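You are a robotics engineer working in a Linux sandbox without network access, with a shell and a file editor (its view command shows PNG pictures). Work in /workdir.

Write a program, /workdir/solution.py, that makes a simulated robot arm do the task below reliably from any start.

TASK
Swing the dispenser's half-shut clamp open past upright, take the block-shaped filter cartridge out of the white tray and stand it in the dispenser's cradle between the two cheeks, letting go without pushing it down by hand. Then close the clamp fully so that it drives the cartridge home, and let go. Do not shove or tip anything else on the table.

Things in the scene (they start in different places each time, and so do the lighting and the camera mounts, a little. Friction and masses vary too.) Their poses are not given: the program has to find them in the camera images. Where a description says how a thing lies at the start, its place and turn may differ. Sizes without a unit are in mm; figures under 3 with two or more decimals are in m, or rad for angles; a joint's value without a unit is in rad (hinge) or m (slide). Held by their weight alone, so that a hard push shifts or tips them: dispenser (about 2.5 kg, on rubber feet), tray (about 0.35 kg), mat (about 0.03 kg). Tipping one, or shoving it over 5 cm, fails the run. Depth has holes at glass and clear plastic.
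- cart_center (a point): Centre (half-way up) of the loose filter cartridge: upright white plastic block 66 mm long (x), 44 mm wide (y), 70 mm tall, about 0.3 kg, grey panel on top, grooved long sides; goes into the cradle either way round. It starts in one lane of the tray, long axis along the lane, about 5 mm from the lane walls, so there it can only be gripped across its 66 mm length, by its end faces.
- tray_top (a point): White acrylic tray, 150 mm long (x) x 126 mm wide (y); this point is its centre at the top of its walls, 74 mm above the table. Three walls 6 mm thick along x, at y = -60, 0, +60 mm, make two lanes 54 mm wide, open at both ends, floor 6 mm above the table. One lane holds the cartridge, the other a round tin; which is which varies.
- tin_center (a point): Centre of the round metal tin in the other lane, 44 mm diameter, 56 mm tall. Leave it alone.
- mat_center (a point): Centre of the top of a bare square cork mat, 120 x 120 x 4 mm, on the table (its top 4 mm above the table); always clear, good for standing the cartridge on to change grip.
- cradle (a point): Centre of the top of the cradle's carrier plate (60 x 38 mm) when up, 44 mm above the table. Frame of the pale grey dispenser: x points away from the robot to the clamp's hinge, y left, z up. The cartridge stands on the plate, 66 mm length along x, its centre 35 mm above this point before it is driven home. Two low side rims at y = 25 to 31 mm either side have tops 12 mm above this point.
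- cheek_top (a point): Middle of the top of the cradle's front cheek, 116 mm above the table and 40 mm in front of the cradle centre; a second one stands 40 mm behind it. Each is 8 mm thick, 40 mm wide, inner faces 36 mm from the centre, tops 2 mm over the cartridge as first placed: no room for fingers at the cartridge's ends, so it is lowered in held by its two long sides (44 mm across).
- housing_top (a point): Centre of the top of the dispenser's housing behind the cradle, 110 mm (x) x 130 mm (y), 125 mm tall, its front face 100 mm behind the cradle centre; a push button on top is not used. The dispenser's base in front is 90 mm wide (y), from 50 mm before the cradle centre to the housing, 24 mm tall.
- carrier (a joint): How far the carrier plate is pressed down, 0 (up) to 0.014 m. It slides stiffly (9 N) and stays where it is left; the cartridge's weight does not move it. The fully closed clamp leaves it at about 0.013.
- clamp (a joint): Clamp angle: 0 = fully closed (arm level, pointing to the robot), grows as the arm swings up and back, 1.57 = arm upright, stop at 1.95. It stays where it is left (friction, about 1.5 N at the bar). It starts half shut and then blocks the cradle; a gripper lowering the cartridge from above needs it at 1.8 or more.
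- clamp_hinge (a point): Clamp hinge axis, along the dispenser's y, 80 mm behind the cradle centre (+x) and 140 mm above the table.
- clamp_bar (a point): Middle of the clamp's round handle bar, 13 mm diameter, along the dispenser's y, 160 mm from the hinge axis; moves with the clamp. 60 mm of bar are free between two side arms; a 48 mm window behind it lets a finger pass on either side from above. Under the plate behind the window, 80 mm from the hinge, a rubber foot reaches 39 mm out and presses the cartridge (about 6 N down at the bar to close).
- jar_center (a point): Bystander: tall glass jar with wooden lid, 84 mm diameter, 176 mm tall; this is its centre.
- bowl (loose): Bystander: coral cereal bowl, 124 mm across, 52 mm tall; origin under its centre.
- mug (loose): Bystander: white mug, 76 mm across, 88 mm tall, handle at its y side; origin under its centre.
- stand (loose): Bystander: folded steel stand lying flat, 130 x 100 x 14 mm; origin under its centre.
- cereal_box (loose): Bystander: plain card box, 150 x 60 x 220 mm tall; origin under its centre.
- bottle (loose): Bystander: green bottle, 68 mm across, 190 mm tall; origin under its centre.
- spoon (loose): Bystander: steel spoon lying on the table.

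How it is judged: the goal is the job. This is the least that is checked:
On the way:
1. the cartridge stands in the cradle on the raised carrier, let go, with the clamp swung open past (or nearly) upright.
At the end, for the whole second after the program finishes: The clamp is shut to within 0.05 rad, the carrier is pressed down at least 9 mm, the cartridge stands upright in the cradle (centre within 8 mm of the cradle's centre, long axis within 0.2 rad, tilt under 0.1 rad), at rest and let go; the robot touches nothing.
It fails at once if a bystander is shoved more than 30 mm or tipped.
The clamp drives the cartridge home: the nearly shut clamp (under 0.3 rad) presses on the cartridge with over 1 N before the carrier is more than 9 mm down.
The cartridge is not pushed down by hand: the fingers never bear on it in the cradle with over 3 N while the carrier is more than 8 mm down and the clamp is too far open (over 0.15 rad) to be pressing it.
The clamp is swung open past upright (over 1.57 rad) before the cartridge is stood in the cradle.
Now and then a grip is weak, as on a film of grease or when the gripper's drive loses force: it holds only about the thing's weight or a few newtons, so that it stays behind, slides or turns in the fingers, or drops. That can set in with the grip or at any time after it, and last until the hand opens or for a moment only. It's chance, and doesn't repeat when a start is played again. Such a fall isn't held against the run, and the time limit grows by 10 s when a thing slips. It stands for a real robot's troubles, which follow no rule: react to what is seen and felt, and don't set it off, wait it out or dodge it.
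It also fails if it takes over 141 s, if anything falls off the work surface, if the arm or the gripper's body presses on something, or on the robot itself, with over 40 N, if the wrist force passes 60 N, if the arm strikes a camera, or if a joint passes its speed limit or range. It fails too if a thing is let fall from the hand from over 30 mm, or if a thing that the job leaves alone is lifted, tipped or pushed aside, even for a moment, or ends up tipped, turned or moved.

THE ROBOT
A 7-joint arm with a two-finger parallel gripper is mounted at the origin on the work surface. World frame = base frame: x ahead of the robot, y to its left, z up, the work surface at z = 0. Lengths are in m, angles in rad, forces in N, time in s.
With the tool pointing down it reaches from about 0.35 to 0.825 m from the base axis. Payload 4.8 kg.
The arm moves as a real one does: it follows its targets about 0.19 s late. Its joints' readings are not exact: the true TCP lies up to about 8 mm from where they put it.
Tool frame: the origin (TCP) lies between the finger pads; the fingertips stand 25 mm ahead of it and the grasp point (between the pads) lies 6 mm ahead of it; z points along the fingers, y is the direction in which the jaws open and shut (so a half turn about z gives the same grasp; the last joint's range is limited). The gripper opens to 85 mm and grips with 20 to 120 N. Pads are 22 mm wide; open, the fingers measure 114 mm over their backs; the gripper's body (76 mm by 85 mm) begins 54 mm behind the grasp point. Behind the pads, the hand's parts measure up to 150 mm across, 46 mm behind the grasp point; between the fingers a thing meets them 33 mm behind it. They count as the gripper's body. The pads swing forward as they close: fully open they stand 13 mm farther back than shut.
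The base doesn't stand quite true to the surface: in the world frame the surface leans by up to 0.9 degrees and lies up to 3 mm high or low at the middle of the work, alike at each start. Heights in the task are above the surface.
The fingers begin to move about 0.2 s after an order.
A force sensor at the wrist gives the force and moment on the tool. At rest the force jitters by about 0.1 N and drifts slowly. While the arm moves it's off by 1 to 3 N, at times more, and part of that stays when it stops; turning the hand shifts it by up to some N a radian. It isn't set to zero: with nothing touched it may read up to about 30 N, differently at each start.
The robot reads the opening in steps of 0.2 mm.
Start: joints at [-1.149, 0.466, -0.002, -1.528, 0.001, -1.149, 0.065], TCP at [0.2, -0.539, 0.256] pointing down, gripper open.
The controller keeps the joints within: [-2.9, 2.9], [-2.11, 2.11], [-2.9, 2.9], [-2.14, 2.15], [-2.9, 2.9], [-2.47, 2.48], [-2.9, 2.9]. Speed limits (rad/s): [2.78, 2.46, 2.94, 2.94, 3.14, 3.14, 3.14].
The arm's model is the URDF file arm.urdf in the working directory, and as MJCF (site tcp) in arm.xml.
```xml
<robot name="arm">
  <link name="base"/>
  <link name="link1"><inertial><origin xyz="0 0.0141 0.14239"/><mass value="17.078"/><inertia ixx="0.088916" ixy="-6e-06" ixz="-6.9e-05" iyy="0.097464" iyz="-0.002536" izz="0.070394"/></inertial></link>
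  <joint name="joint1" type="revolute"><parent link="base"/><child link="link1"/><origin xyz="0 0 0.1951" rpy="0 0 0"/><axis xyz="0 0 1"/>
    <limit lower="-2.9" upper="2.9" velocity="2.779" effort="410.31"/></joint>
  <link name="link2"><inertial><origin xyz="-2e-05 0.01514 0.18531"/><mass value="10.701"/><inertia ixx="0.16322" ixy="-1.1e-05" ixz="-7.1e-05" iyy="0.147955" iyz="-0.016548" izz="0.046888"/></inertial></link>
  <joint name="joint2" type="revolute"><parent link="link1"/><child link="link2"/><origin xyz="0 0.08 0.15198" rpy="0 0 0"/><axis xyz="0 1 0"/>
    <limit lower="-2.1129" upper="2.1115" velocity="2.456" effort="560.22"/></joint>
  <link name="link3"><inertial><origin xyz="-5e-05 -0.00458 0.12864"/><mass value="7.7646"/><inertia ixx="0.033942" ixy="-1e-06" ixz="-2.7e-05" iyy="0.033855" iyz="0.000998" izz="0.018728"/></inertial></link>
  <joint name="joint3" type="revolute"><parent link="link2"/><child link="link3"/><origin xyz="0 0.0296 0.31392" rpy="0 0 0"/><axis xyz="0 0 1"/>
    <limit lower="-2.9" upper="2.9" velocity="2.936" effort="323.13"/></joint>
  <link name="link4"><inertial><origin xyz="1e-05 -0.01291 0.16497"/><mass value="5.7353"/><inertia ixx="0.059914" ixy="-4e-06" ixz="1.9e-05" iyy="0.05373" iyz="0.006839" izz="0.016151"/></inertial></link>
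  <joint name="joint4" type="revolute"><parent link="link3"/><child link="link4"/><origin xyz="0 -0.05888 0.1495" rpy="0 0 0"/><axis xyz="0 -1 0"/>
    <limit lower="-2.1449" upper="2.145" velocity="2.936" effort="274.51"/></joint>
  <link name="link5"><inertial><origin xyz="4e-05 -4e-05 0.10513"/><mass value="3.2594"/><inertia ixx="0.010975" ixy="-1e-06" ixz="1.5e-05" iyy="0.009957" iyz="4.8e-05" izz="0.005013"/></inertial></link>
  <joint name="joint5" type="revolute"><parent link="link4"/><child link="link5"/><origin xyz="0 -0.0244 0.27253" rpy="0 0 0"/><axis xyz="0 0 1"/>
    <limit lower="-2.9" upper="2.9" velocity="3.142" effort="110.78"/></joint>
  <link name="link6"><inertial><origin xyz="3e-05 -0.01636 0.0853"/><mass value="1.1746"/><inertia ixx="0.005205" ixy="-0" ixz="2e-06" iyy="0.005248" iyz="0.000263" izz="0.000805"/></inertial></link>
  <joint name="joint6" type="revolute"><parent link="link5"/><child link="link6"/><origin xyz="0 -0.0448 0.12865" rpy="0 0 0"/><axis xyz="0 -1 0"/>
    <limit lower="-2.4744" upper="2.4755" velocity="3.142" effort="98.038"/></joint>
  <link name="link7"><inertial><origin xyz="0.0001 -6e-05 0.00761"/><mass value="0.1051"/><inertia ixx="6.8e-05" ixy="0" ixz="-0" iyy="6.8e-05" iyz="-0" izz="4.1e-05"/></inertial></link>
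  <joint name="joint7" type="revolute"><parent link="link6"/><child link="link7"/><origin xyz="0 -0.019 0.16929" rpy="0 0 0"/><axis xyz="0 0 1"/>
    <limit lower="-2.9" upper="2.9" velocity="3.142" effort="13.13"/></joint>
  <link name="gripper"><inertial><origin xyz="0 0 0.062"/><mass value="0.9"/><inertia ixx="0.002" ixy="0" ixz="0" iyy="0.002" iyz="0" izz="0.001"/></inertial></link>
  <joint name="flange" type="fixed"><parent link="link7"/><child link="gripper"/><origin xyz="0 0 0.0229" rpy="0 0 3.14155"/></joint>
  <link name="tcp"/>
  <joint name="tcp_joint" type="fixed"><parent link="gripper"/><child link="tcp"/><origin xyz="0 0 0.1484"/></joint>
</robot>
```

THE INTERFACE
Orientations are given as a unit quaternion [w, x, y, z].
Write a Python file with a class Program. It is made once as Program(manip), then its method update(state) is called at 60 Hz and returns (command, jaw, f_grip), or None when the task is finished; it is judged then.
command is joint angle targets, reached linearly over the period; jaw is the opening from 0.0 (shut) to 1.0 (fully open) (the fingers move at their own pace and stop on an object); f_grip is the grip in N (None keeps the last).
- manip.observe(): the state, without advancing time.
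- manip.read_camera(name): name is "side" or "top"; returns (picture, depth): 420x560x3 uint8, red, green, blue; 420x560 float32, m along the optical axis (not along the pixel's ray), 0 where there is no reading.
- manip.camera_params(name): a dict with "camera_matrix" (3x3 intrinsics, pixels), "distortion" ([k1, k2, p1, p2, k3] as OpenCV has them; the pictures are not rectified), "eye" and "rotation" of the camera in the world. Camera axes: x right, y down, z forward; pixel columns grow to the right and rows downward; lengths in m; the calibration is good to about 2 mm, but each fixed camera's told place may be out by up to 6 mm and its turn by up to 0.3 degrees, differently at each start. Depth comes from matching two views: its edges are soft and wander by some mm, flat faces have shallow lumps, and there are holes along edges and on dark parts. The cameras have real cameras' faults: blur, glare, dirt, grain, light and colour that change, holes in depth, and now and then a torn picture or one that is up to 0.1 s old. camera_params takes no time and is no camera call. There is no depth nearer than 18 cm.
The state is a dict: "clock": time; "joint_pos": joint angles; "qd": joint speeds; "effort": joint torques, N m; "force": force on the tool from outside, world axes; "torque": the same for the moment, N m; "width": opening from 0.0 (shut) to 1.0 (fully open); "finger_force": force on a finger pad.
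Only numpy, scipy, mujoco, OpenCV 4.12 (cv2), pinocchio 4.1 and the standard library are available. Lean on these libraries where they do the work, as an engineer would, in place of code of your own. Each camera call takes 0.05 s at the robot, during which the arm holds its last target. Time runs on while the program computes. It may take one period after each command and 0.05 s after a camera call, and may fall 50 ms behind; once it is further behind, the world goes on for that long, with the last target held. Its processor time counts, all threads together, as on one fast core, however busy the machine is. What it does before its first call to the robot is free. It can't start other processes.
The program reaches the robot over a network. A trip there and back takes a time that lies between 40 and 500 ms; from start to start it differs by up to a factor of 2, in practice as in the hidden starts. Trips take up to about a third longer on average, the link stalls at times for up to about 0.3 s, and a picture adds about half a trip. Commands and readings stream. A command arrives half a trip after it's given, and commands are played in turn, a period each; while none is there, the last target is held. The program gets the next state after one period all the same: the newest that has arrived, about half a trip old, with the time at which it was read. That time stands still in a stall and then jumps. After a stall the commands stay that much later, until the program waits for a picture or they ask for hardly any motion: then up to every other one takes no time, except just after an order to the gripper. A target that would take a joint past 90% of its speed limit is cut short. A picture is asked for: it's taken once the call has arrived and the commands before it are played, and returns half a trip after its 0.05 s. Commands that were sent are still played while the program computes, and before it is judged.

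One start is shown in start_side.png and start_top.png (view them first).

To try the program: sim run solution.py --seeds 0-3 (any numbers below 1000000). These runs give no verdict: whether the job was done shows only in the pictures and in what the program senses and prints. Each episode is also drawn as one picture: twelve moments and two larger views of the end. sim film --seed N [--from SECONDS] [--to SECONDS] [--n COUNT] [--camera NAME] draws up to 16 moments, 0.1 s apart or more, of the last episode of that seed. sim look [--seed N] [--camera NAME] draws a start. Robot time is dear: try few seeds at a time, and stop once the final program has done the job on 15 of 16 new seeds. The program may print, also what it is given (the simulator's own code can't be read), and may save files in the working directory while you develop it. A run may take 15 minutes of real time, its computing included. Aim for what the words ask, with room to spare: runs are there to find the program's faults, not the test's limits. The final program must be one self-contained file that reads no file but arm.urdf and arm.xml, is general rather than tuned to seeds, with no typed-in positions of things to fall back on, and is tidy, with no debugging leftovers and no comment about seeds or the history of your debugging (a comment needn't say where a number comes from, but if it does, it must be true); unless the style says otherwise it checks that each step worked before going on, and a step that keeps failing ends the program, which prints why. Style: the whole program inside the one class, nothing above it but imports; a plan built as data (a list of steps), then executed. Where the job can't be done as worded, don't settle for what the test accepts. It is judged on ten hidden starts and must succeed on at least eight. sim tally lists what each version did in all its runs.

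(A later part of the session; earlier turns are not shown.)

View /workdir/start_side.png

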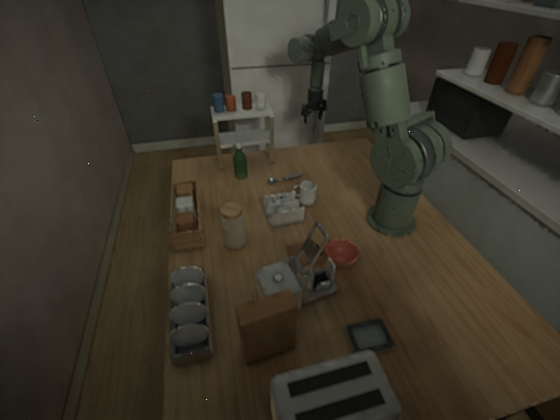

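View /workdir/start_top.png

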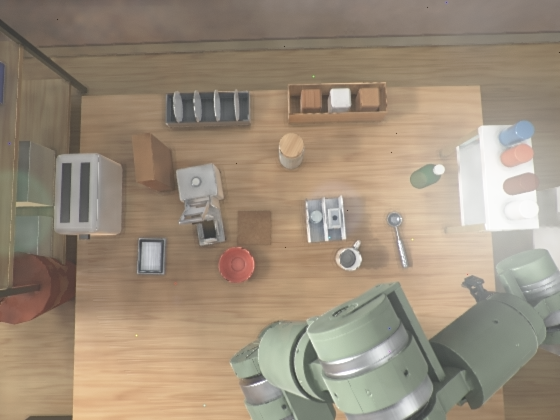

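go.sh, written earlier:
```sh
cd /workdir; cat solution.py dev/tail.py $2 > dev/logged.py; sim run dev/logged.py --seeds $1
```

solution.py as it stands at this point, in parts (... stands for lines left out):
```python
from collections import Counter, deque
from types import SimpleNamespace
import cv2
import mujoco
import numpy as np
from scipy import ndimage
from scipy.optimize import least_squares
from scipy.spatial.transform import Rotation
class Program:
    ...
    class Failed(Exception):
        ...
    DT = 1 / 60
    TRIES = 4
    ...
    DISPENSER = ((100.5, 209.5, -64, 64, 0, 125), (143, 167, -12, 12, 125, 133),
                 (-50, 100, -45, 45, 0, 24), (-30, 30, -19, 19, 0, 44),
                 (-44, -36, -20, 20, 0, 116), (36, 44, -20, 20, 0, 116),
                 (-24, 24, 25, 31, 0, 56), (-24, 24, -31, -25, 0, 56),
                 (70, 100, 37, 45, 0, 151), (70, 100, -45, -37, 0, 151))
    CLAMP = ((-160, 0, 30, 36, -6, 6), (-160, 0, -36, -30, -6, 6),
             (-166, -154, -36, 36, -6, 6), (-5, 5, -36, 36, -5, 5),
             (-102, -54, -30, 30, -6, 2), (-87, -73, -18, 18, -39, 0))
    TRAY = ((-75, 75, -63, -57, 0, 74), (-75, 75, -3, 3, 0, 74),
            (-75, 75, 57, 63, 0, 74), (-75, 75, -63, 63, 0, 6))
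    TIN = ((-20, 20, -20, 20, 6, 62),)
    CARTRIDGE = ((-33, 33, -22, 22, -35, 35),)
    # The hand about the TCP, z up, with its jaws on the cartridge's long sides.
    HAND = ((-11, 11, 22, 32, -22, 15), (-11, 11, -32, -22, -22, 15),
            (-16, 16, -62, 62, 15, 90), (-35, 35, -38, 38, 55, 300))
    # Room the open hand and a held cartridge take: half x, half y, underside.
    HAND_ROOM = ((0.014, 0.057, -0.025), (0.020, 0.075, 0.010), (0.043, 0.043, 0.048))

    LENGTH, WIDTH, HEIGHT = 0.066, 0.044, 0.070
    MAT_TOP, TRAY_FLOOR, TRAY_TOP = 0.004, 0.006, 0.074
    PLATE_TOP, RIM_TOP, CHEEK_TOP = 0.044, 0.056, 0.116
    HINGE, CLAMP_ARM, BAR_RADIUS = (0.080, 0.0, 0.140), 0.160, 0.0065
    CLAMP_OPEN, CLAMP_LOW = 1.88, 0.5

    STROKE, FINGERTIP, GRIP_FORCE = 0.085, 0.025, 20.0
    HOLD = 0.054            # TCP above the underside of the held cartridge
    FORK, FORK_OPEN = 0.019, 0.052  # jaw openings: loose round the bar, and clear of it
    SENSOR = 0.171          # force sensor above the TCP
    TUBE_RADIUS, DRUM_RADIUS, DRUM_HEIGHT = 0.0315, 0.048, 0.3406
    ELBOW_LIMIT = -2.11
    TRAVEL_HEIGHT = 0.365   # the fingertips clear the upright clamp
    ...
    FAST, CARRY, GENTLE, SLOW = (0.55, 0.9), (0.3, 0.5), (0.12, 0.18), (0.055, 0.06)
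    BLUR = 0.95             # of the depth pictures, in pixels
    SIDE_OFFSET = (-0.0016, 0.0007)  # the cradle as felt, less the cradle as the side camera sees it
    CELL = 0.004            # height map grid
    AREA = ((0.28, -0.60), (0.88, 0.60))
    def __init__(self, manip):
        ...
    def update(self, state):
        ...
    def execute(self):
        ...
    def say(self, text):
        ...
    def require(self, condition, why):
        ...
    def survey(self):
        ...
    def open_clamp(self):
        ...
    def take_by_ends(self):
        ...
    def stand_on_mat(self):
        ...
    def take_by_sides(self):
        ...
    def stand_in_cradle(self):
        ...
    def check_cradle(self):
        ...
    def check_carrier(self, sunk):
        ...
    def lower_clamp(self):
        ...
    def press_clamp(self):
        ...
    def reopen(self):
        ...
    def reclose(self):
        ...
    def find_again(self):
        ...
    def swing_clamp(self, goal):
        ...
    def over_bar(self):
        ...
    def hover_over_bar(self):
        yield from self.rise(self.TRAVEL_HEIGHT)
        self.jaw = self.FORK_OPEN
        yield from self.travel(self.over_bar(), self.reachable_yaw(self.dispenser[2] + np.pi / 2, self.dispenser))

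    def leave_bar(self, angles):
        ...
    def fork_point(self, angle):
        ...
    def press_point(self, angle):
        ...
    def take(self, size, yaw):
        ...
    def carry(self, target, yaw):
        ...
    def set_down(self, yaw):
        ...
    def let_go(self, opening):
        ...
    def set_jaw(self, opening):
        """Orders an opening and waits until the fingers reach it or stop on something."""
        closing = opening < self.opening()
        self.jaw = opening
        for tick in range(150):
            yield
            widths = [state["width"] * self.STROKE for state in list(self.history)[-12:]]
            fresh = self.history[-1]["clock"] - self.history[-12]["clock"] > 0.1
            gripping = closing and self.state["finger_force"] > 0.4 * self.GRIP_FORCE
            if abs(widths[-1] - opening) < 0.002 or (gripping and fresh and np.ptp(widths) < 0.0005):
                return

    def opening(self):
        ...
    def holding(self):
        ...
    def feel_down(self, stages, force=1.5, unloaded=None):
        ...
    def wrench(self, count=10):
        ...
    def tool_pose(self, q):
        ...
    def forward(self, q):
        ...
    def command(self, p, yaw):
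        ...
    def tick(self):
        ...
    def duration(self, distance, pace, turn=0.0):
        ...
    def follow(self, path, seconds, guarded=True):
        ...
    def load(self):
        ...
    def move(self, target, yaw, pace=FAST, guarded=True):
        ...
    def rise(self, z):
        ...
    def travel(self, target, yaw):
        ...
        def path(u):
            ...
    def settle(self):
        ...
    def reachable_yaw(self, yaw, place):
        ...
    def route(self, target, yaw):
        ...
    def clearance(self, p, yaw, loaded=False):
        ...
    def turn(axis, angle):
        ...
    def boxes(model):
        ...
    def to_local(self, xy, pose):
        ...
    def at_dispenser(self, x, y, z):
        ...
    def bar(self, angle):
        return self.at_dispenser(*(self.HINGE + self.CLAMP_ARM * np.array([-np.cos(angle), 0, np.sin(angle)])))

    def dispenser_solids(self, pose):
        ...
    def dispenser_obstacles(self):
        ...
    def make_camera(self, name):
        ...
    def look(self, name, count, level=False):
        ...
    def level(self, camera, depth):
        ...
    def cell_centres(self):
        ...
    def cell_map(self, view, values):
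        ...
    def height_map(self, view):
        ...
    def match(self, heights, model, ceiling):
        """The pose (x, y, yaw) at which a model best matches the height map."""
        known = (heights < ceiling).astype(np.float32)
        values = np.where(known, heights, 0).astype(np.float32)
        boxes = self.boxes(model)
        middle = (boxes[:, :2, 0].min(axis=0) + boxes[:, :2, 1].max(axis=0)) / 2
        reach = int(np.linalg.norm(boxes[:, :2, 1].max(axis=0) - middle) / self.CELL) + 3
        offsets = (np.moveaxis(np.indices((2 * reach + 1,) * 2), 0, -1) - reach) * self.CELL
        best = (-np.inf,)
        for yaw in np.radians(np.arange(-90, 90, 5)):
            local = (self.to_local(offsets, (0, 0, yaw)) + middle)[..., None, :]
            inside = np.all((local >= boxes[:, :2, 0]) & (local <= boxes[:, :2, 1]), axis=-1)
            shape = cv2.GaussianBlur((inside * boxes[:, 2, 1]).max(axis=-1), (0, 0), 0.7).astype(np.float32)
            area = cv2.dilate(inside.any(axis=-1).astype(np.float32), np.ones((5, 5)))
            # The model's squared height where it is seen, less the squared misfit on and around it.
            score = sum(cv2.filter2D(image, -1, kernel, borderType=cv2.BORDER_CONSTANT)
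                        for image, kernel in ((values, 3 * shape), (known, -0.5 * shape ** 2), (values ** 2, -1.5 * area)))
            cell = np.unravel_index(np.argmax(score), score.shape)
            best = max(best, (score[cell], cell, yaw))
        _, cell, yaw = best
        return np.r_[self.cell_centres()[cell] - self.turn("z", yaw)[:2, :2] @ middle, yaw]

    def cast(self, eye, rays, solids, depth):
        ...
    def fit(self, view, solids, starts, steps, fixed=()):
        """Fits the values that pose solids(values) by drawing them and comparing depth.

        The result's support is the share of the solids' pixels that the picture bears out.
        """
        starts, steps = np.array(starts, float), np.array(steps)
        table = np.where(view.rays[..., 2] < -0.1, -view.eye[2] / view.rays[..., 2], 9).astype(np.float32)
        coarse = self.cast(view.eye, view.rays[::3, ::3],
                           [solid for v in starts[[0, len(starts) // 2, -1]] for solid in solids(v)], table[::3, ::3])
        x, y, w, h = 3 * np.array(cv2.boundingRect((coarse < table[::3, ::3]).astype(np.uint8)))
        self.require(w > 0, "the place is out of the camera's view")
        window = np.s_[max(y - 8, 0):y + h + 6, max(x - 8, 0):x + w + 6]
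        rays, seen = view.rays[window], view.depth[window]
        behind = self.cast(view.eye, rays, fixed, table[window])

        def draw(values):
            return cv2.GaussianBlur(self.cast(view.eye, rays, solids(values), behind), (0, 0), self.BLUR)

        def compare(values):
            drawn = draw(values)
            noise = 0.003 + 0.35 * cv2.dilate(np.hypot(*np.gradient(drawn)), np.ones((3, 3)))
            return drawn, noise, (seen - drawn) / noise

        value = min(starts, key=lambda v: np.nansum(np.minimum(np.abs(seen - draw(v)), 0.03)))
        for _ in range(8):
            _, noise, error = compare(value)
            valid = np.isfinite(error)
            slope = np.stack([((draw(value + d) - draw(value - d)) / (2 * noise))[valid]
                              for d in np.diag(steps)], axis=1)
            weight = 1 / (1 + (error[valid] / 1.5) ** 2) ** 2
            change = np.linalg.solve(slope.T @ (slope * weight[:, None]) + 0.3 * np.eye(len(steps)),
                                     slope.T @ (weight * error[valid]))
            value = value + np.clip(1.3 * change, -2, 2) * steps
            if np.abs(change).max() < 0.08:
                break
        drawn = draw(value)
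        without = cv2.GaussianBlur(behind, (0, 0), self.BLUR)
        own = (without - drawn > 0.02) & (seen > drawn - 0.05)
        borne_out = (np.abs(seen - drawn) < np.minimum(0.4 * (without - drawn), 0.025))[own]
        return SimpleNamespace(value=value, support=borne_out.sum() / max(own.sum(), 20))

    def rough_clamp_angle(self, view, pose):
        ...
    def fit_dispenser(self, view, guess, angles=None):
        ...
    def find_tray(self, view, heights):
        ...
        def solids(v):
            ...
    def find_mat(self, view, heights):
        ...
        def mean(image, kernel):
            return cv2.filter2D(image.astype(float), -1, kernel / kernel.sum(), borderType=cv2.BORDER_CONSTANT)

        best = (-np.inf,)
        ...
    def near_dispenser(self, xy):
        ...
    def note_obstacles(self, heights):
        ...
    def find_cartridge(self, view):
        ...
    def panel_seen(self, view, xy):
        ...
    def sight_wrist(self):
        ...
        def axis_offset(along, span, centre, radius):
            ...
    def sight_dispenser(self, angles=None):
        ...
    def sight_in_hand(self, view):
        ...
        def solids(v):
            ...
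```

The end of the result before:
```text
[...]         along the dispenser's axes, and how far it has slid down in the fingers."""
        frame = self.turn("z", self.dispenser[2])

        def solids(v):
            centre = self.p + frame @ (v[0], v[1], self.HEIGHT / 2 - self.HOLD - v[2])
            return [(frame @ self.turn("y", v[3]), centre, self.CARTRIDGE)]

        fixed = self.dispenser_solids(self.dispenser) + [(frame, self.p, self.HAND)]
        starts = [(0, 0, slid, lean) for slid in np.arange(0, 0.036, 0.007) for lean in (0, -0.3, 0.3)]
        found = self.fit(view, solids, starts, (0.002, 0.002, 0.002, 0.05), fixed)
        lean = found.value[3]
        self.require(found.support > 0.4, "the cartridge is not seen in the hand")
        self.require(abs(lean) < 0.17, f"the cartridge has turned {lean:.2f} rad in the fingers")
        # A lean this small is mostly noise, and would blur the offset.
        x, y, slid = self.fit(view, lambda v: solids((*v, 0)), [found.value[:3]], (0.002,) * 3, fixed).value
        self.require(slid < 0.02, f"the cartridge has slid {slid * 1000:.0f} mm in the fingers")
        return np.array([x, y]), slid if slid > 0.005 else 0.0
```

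```bash
cd /workdir && cat dev/ed.py && python - <<'E'
import re
s=open('solution.py').read()
def rep(a,b):
    global s
    assert s.count(a)==1,(a,s.count(a))
    s=s.replace(a,b)
rep("MAT_TOP, TRAY_FLOOR, TRAY_TOP = 0.004, 0.006, 0.074","MAT_TOP, TRAY_FLOOR = 0.004, 0.006")
rep("# Room the open hand and a held cartridge take: half x, half y, underside.","# Room that the open hand's parts take about the TCP: half x, half y, underside.")
rep("for tick in range(150):","for _ in range(150):")
rep("""        yield from self.travel(self.over_bar(), self.reachable_yaw(self.dispenser[2] + np.pi / 2, self.dispenser))
""","""        yaw = self.reachable_yaw(self.dispenser[2] + np.pi / 2, self.dispenser)
        yield from self.travel(self.over_bar(), yaw)
""")
rep("""        return self.at_dispenser(*(self.HINGE + self.CLAMP_ARM * np.array([-np.cos(angle), 0, np.sin(angle)])))
""","""        arm = self.CLAMP_ARM * np.array([-np.cos(angle), 0, np.sin(angle)])
        return self.at_dispenser(*(self.HINGE + arm))
""")
rep("""            score = sum(cv2.filter2D(image, -1, kernel, borderType=cv2.BORDER_CONSTANT)
                        for image, kernel in ((values, 3 * shape), (known, -0.5 * shape ** 2), (values ** 2, -1.5 * area)))
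""","""            terms = ((values, 3 * shape), (known, -0.5 * shape ** 2), (values ** 2, -1.5 * area))
            score = sum(cv2.filter2D(image, -1, kernel, borderType=cv2.BORDER_CONSTANT)
                        for image, kernel in terms)
""")
rep("""        coarse = self.cast(view.eye, view.rays[::3, ::3],
                           [solid for v in starts[[0, len(starts) // 2, -1]] for solid in solids(v)], table[::3, ::3])
""","""        spread = [solid for v in starts[[0, len(starts) // 2, -1]] for solid in solids(v)]
        coarse = self.cast(view.eye, view.rays[::3, ::3], spread, table[::3, ::3])
""")
rep("""            return cv2.filter2D(image.astype(float), -1, kernel / kernel.sum(), borderType=cv2.BORDER_CONSTANT)
""","""            return cv2.filter2D(image.astype(float), -1, kernel / kernel.sum(),
                                borderType=cv2.BORDER_CONSTANT)
""")
open('solution.py','w').write(s)
E
awk 'length>110{print FILENAME": "FNR": "length}' solution.py; grep -n TRAY_TOP solution.py dev/*.py | grep -v logged; python -m pyflakes solution.py 2>&1 | head; sim tally; time sim run solution.py --seeds 100-103
```

```text
s=open('/workdir/solution.py').read()
def between(a,b,new):
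    global s
    i=s.index(a); j=s.index(b,i) if b else len(s); s=s[:i]+new+s[j:]
def rep(a,b):
    global s
    assert a in s,a
    s=s.replace(a,b)
def save(): open('/workdir/solution.py','w').write(s)
solution.py: 782: 111
version 1, dev/cap.py: 8 runs, on seeds 0-7; peak wrist force 0 N, highest fall 0 mm, largest shift of a thing to be left alone 0 mm
version 2, dev/exp1.py: 1 runs, on seeds 3; peak wrist force 44 N, highest fall 0 mm, largest shift of a thing to be left alone 0 mm
version 3, dev/logged.py: 1 runs, on seeds 2; peak wrist force 60 N, highest fall 0 mm, largest shift of a thing to be left alone 0 mm
version 4, dev/logged.py: 2 runs, on seeds 2-3; peak wrist force 32 N, highest fall 2 mm, largest shift of a thing to be left alone 0 mm
version 5, dev/logged.py: 4 runs, on seeds 4-7; peak wrist force 31 N, highest fall 5 mm, largest shift of a thing to be left alone 13 mm
version 6, dev/logged.py: 4 runs, on seeds 6-9; peak wrist force 46 N, highest fall 1 mm, largest shift of a thing to be left alone 0 mm
version 7, dev/logged.py: 6 runs, on seeds 10-15; peak wrist force 28 N, highest fall 0 mm, largest shift of a thing to be left alone 0 mm
version 8, dev/logged.py: 6 runs, on seeds 16-21; peak wrist force 29 N, highest fall 0 mm, largest shift of a thing to be left alone 0 mm
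version 9, dev/logged.py: 1 runs, on seeds 21; peak wrist force 26 N, highest fall 0 mm, largest shift of a thing to be left alone 0 mm
version 10, dev/logged.py: 2 runs, on seeds 16,19; peak wrist force 43 N, highest fall 3 mm, largest shift of a thing to be left alone 0 mm
The program as it stands hasn't run.
seed 100: ran (89.11 s, 0.92 s of it while the program computed)
  peaks (forces smoothed over 0.04 s; joint_speed as a share of its limit): {'wrist_N': 24.75, 'joint_speed': 0.57}
  printed:
       0.0 s  survey: done
      15.4 s  open clamp: done
      23.4 s  take by the ends: done
      39.6 s  stand on mat: done
      44.6 s  take by the sides: done
      57.7 s  the cartridge met a rim: moving over
      58.9 s  the cartridge had slid in the fingers and landed early
      59.6 s  stand in cradle: done
      65.8 s  check cradle: done
      74.8 s  lower clamp: done
      87.6 s  clamp angle: felt 0.001 rad, seen -0.018 rad
      87.6 s  press clamp: done
      87.6 s  finished: the clamp is shut on the cartridge
seed 101: ran (99.62 s, 0.82 s of it while the program computed)
  peaks (forces smoothed over 0.04 s; joint_speed as a share of its limit): {'wrist_N': 43.07, 'joint_speed': 0.57}
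  printed:
       0.0 s  survey: done
      17.4 s  open clamp: done
      25.6 s  take by the ends: done
      36.1 s  stand on mat: the cartridge had slid 25 mm in the fingers
      52.3 s  take by the sides: done
      69.0 s  stand in cradle: done
      75.3 s  check cradle: done
      84.6 s  lower clamp: done
      98.0 s  clamp angle: felt 0.000 rad, seen 0.005 rad
      98.0 s  press clamp: done
      98.0 s  finished: the clamp is shut on the cartridge
seed 102: ran (93.68 s, 0.97 s of it while the program computed)
  peaks (forces smoothed over 0.04 s; joint_speed as a share of its limit): {'wrist_N': 30.62, 'joint_speed': 0.57}
  printed:
       0.0 s  survey: done
      16.8 s  open clamp: done
      25.5 s  take by the ends: done
      41.4 s  stand on mat: done
      46.5 s  take by the sides: done
      61.7 s  the cartridge had slid in the fingers and landed early
      62.5 s  stand in cradle: done
      69.2 s  check cradle: done
      78.6 s  lower clamp: done
      92.1 s  clamp angle: felt -0.002 rad, seen -0.000 rad
      92.1 s  press clamp: done
      92.1 s  finished: the clamp is shut on the cartridge
seed 103: ran (105.67 s, 0.96 s of it while the program computed)
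  peaks (forces smoothed over 0.04 s; joint_speed as a share of its limit): {'wrist_N': 33.15, 'joint_speed': 0.57}
  printed:
       0.0 s  survey: done
      21.2 s  open clamp: done
      30.6 s  take by the ends: done
      48.6 s  stand on mat: done
      53.9 s  take by the sides: done
      72.8 s  stand in cradle: done
      79.6 s  check cradle: done
      89.8 s  lower clamp: done
     103.9 s  clamp angle: felt 0.003 rad, seen 0.010 rad
     103.9 s  press clamp: done
     103.9 s  finished: the clamp is shut on the cartridge
seed 100 drawn, picture: /workdir/pics/film_39_100.png
seed 101 drawn, picture: /workdir/pics/film_39_101.png
seed 102 drawn, picture: /workdir/pics/film_39_102.png
seed 103 drawn, picture: /workdir/pics/film_39_103.png
4 run

real	2m6.956s
user	0m0.036s
sys	0m0.001s
```

View /workdir/pics/film_39_100.png

```bash
cd /workdir && sim tally | tail -2; sim film --seed 100 --from 54 --to 61 --n 16; sim film --seed 102 --from 57 --to 64 --n 16; cat dev/go.sh; cat dev/tail.py 2>/dev/null; ls dev; cat dev/show.py
```

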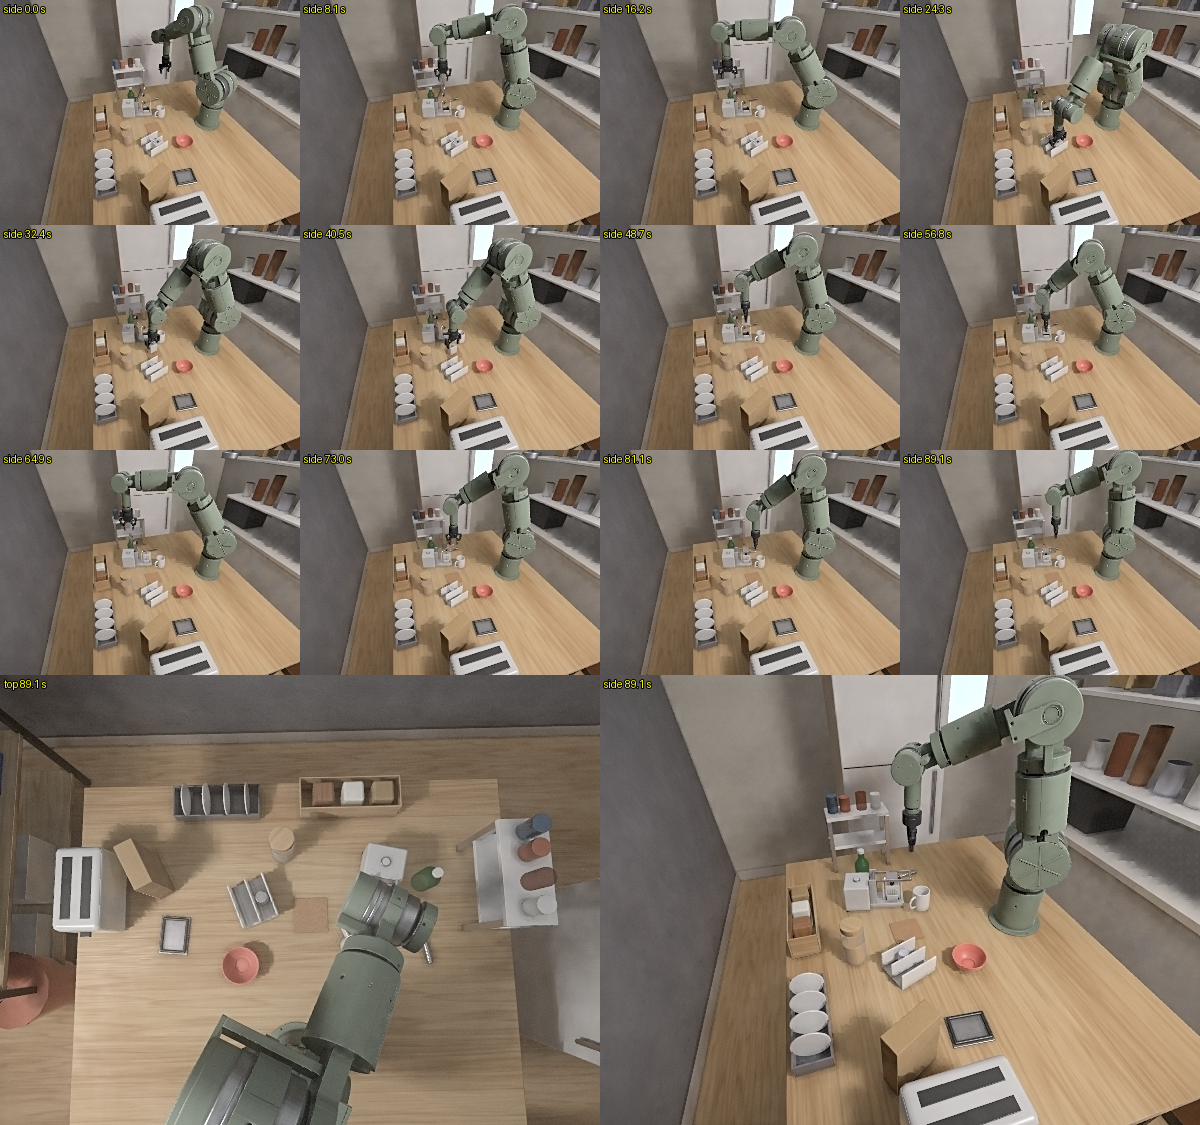

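```text
version 10, dev/logged.py: 2 runs, on seeds 16,19; peak wrist force 43 N, highest fall 3 mm, largest shift of a thing to be left alone 0 mm
version 11, solution.py as it stands: 4 runs, on seeds 100-103; peak wrist force 43 N, highest fall 7 mm, largest shift of a thing to be left alone 0 mm
picture: /workdir/pics/part_2_100.png
picture: /workdir/pics/part_3_102.png
cd /workdir; cat solution.py dev/tail.py $2 > dev/logged.py; sim run dev/logged.py --seeds $1


Base=Program
import pickle
class Program(Base):
    def __init__(s,m):
        Base.__init__(s,m); s.log=[]; s.views=[]; np.set_printoptions(precision=4,suppress=True,linewidth=200)
        s.id=int(s.cameras['top'].eye[0]*1e6)
    def update(s,st):
        r=Base.update(s,st)
        s.log.append(dict(st,cmd=s.p.copy(),p=s.tool_pose(st['joint_pos'])[0],jaw=s.jaw,yaw=s.yaw,q=s.q.copy()))
        if r is None: pickle.dump((s.log,[]),open('/workdir/data/run%d.pkl'%s.id,'wb')); print('id',s.id)
        return r
    def fit(s,*a,**k):
        r=Base.fit(s,*a,**k); print('          fit',r.value,round(r.support,2)); return r
    def sight_wrist(s):
        v=yield from Base.sight_wrist(s); print('          shift',s.shift*1000); return v
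    def feel_down(s,stages,*a,**k):
        t=yield from Base.feel_down(s,stages,*a,**k)
        if t: print('          touch %.1f z=%.1f'%(s.state['clock'],t.z*1000),t.lever.round(3)*1000,t.push.round(1),'beyond %.1f'%(1000*(t.z-min(l['p'][2] for l in s.log[-40:]))))
        return t
    def follow(s,path,seconds,*a,**k):
        n=len(s.log); yield from Base.follow(s,path,seconds,*a,**k)
    def swing_clamp(s,goal):
        n=len(s.log); yield from Base.swing_clamp(s,goal)
        L=[l for l in s.log[n:] if l['width']*85<45]; L=s.log[-500:]; f=np.array([l['force'] for l in L]); m=np.array([l['width']*85<45 for l in L])
        print('          swing peak %.1f N, outside fork %.1f'%(np.linalg.norm(f-f[-1],axis=1)[m].max(),max(l['finger_force'] for l in L if l['width']*85>45)))
a1.py
a2.py
a3.py
cap.py
diag.py
drop.py
dyn.py
ed.py
exp1.py
fit.py
geo.py
go.sh
lib.py
logged.py
off.py
per.py
pics
show.py
tail.py
th.py
v1.py
v2.py
v3.py
w.py
import pickle,sys,numpy as np
np.set_printoptions(precision=3,suppress=True,linewidth=200)
log,_=pickle.load(open('/workdir/data/run%s.pkl'%sys.argv[1],'rb')); a,b,n=map(float,sys.argv[2:5])
for l in [l for l in log if a<=l['clock']<=b][::int(n)]:
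    print('%.2f'%l['clock'],(l['p']*1000).round(1),((l['cmd']-l['p'])*1000).round(1),'%.2f'%l['yaw'],l['force'].round(1),l['torque'].round(2),'%.1f %.1f %.1f'%(l['jaw']*1000,l['width']*85,l['finger_force']))
```

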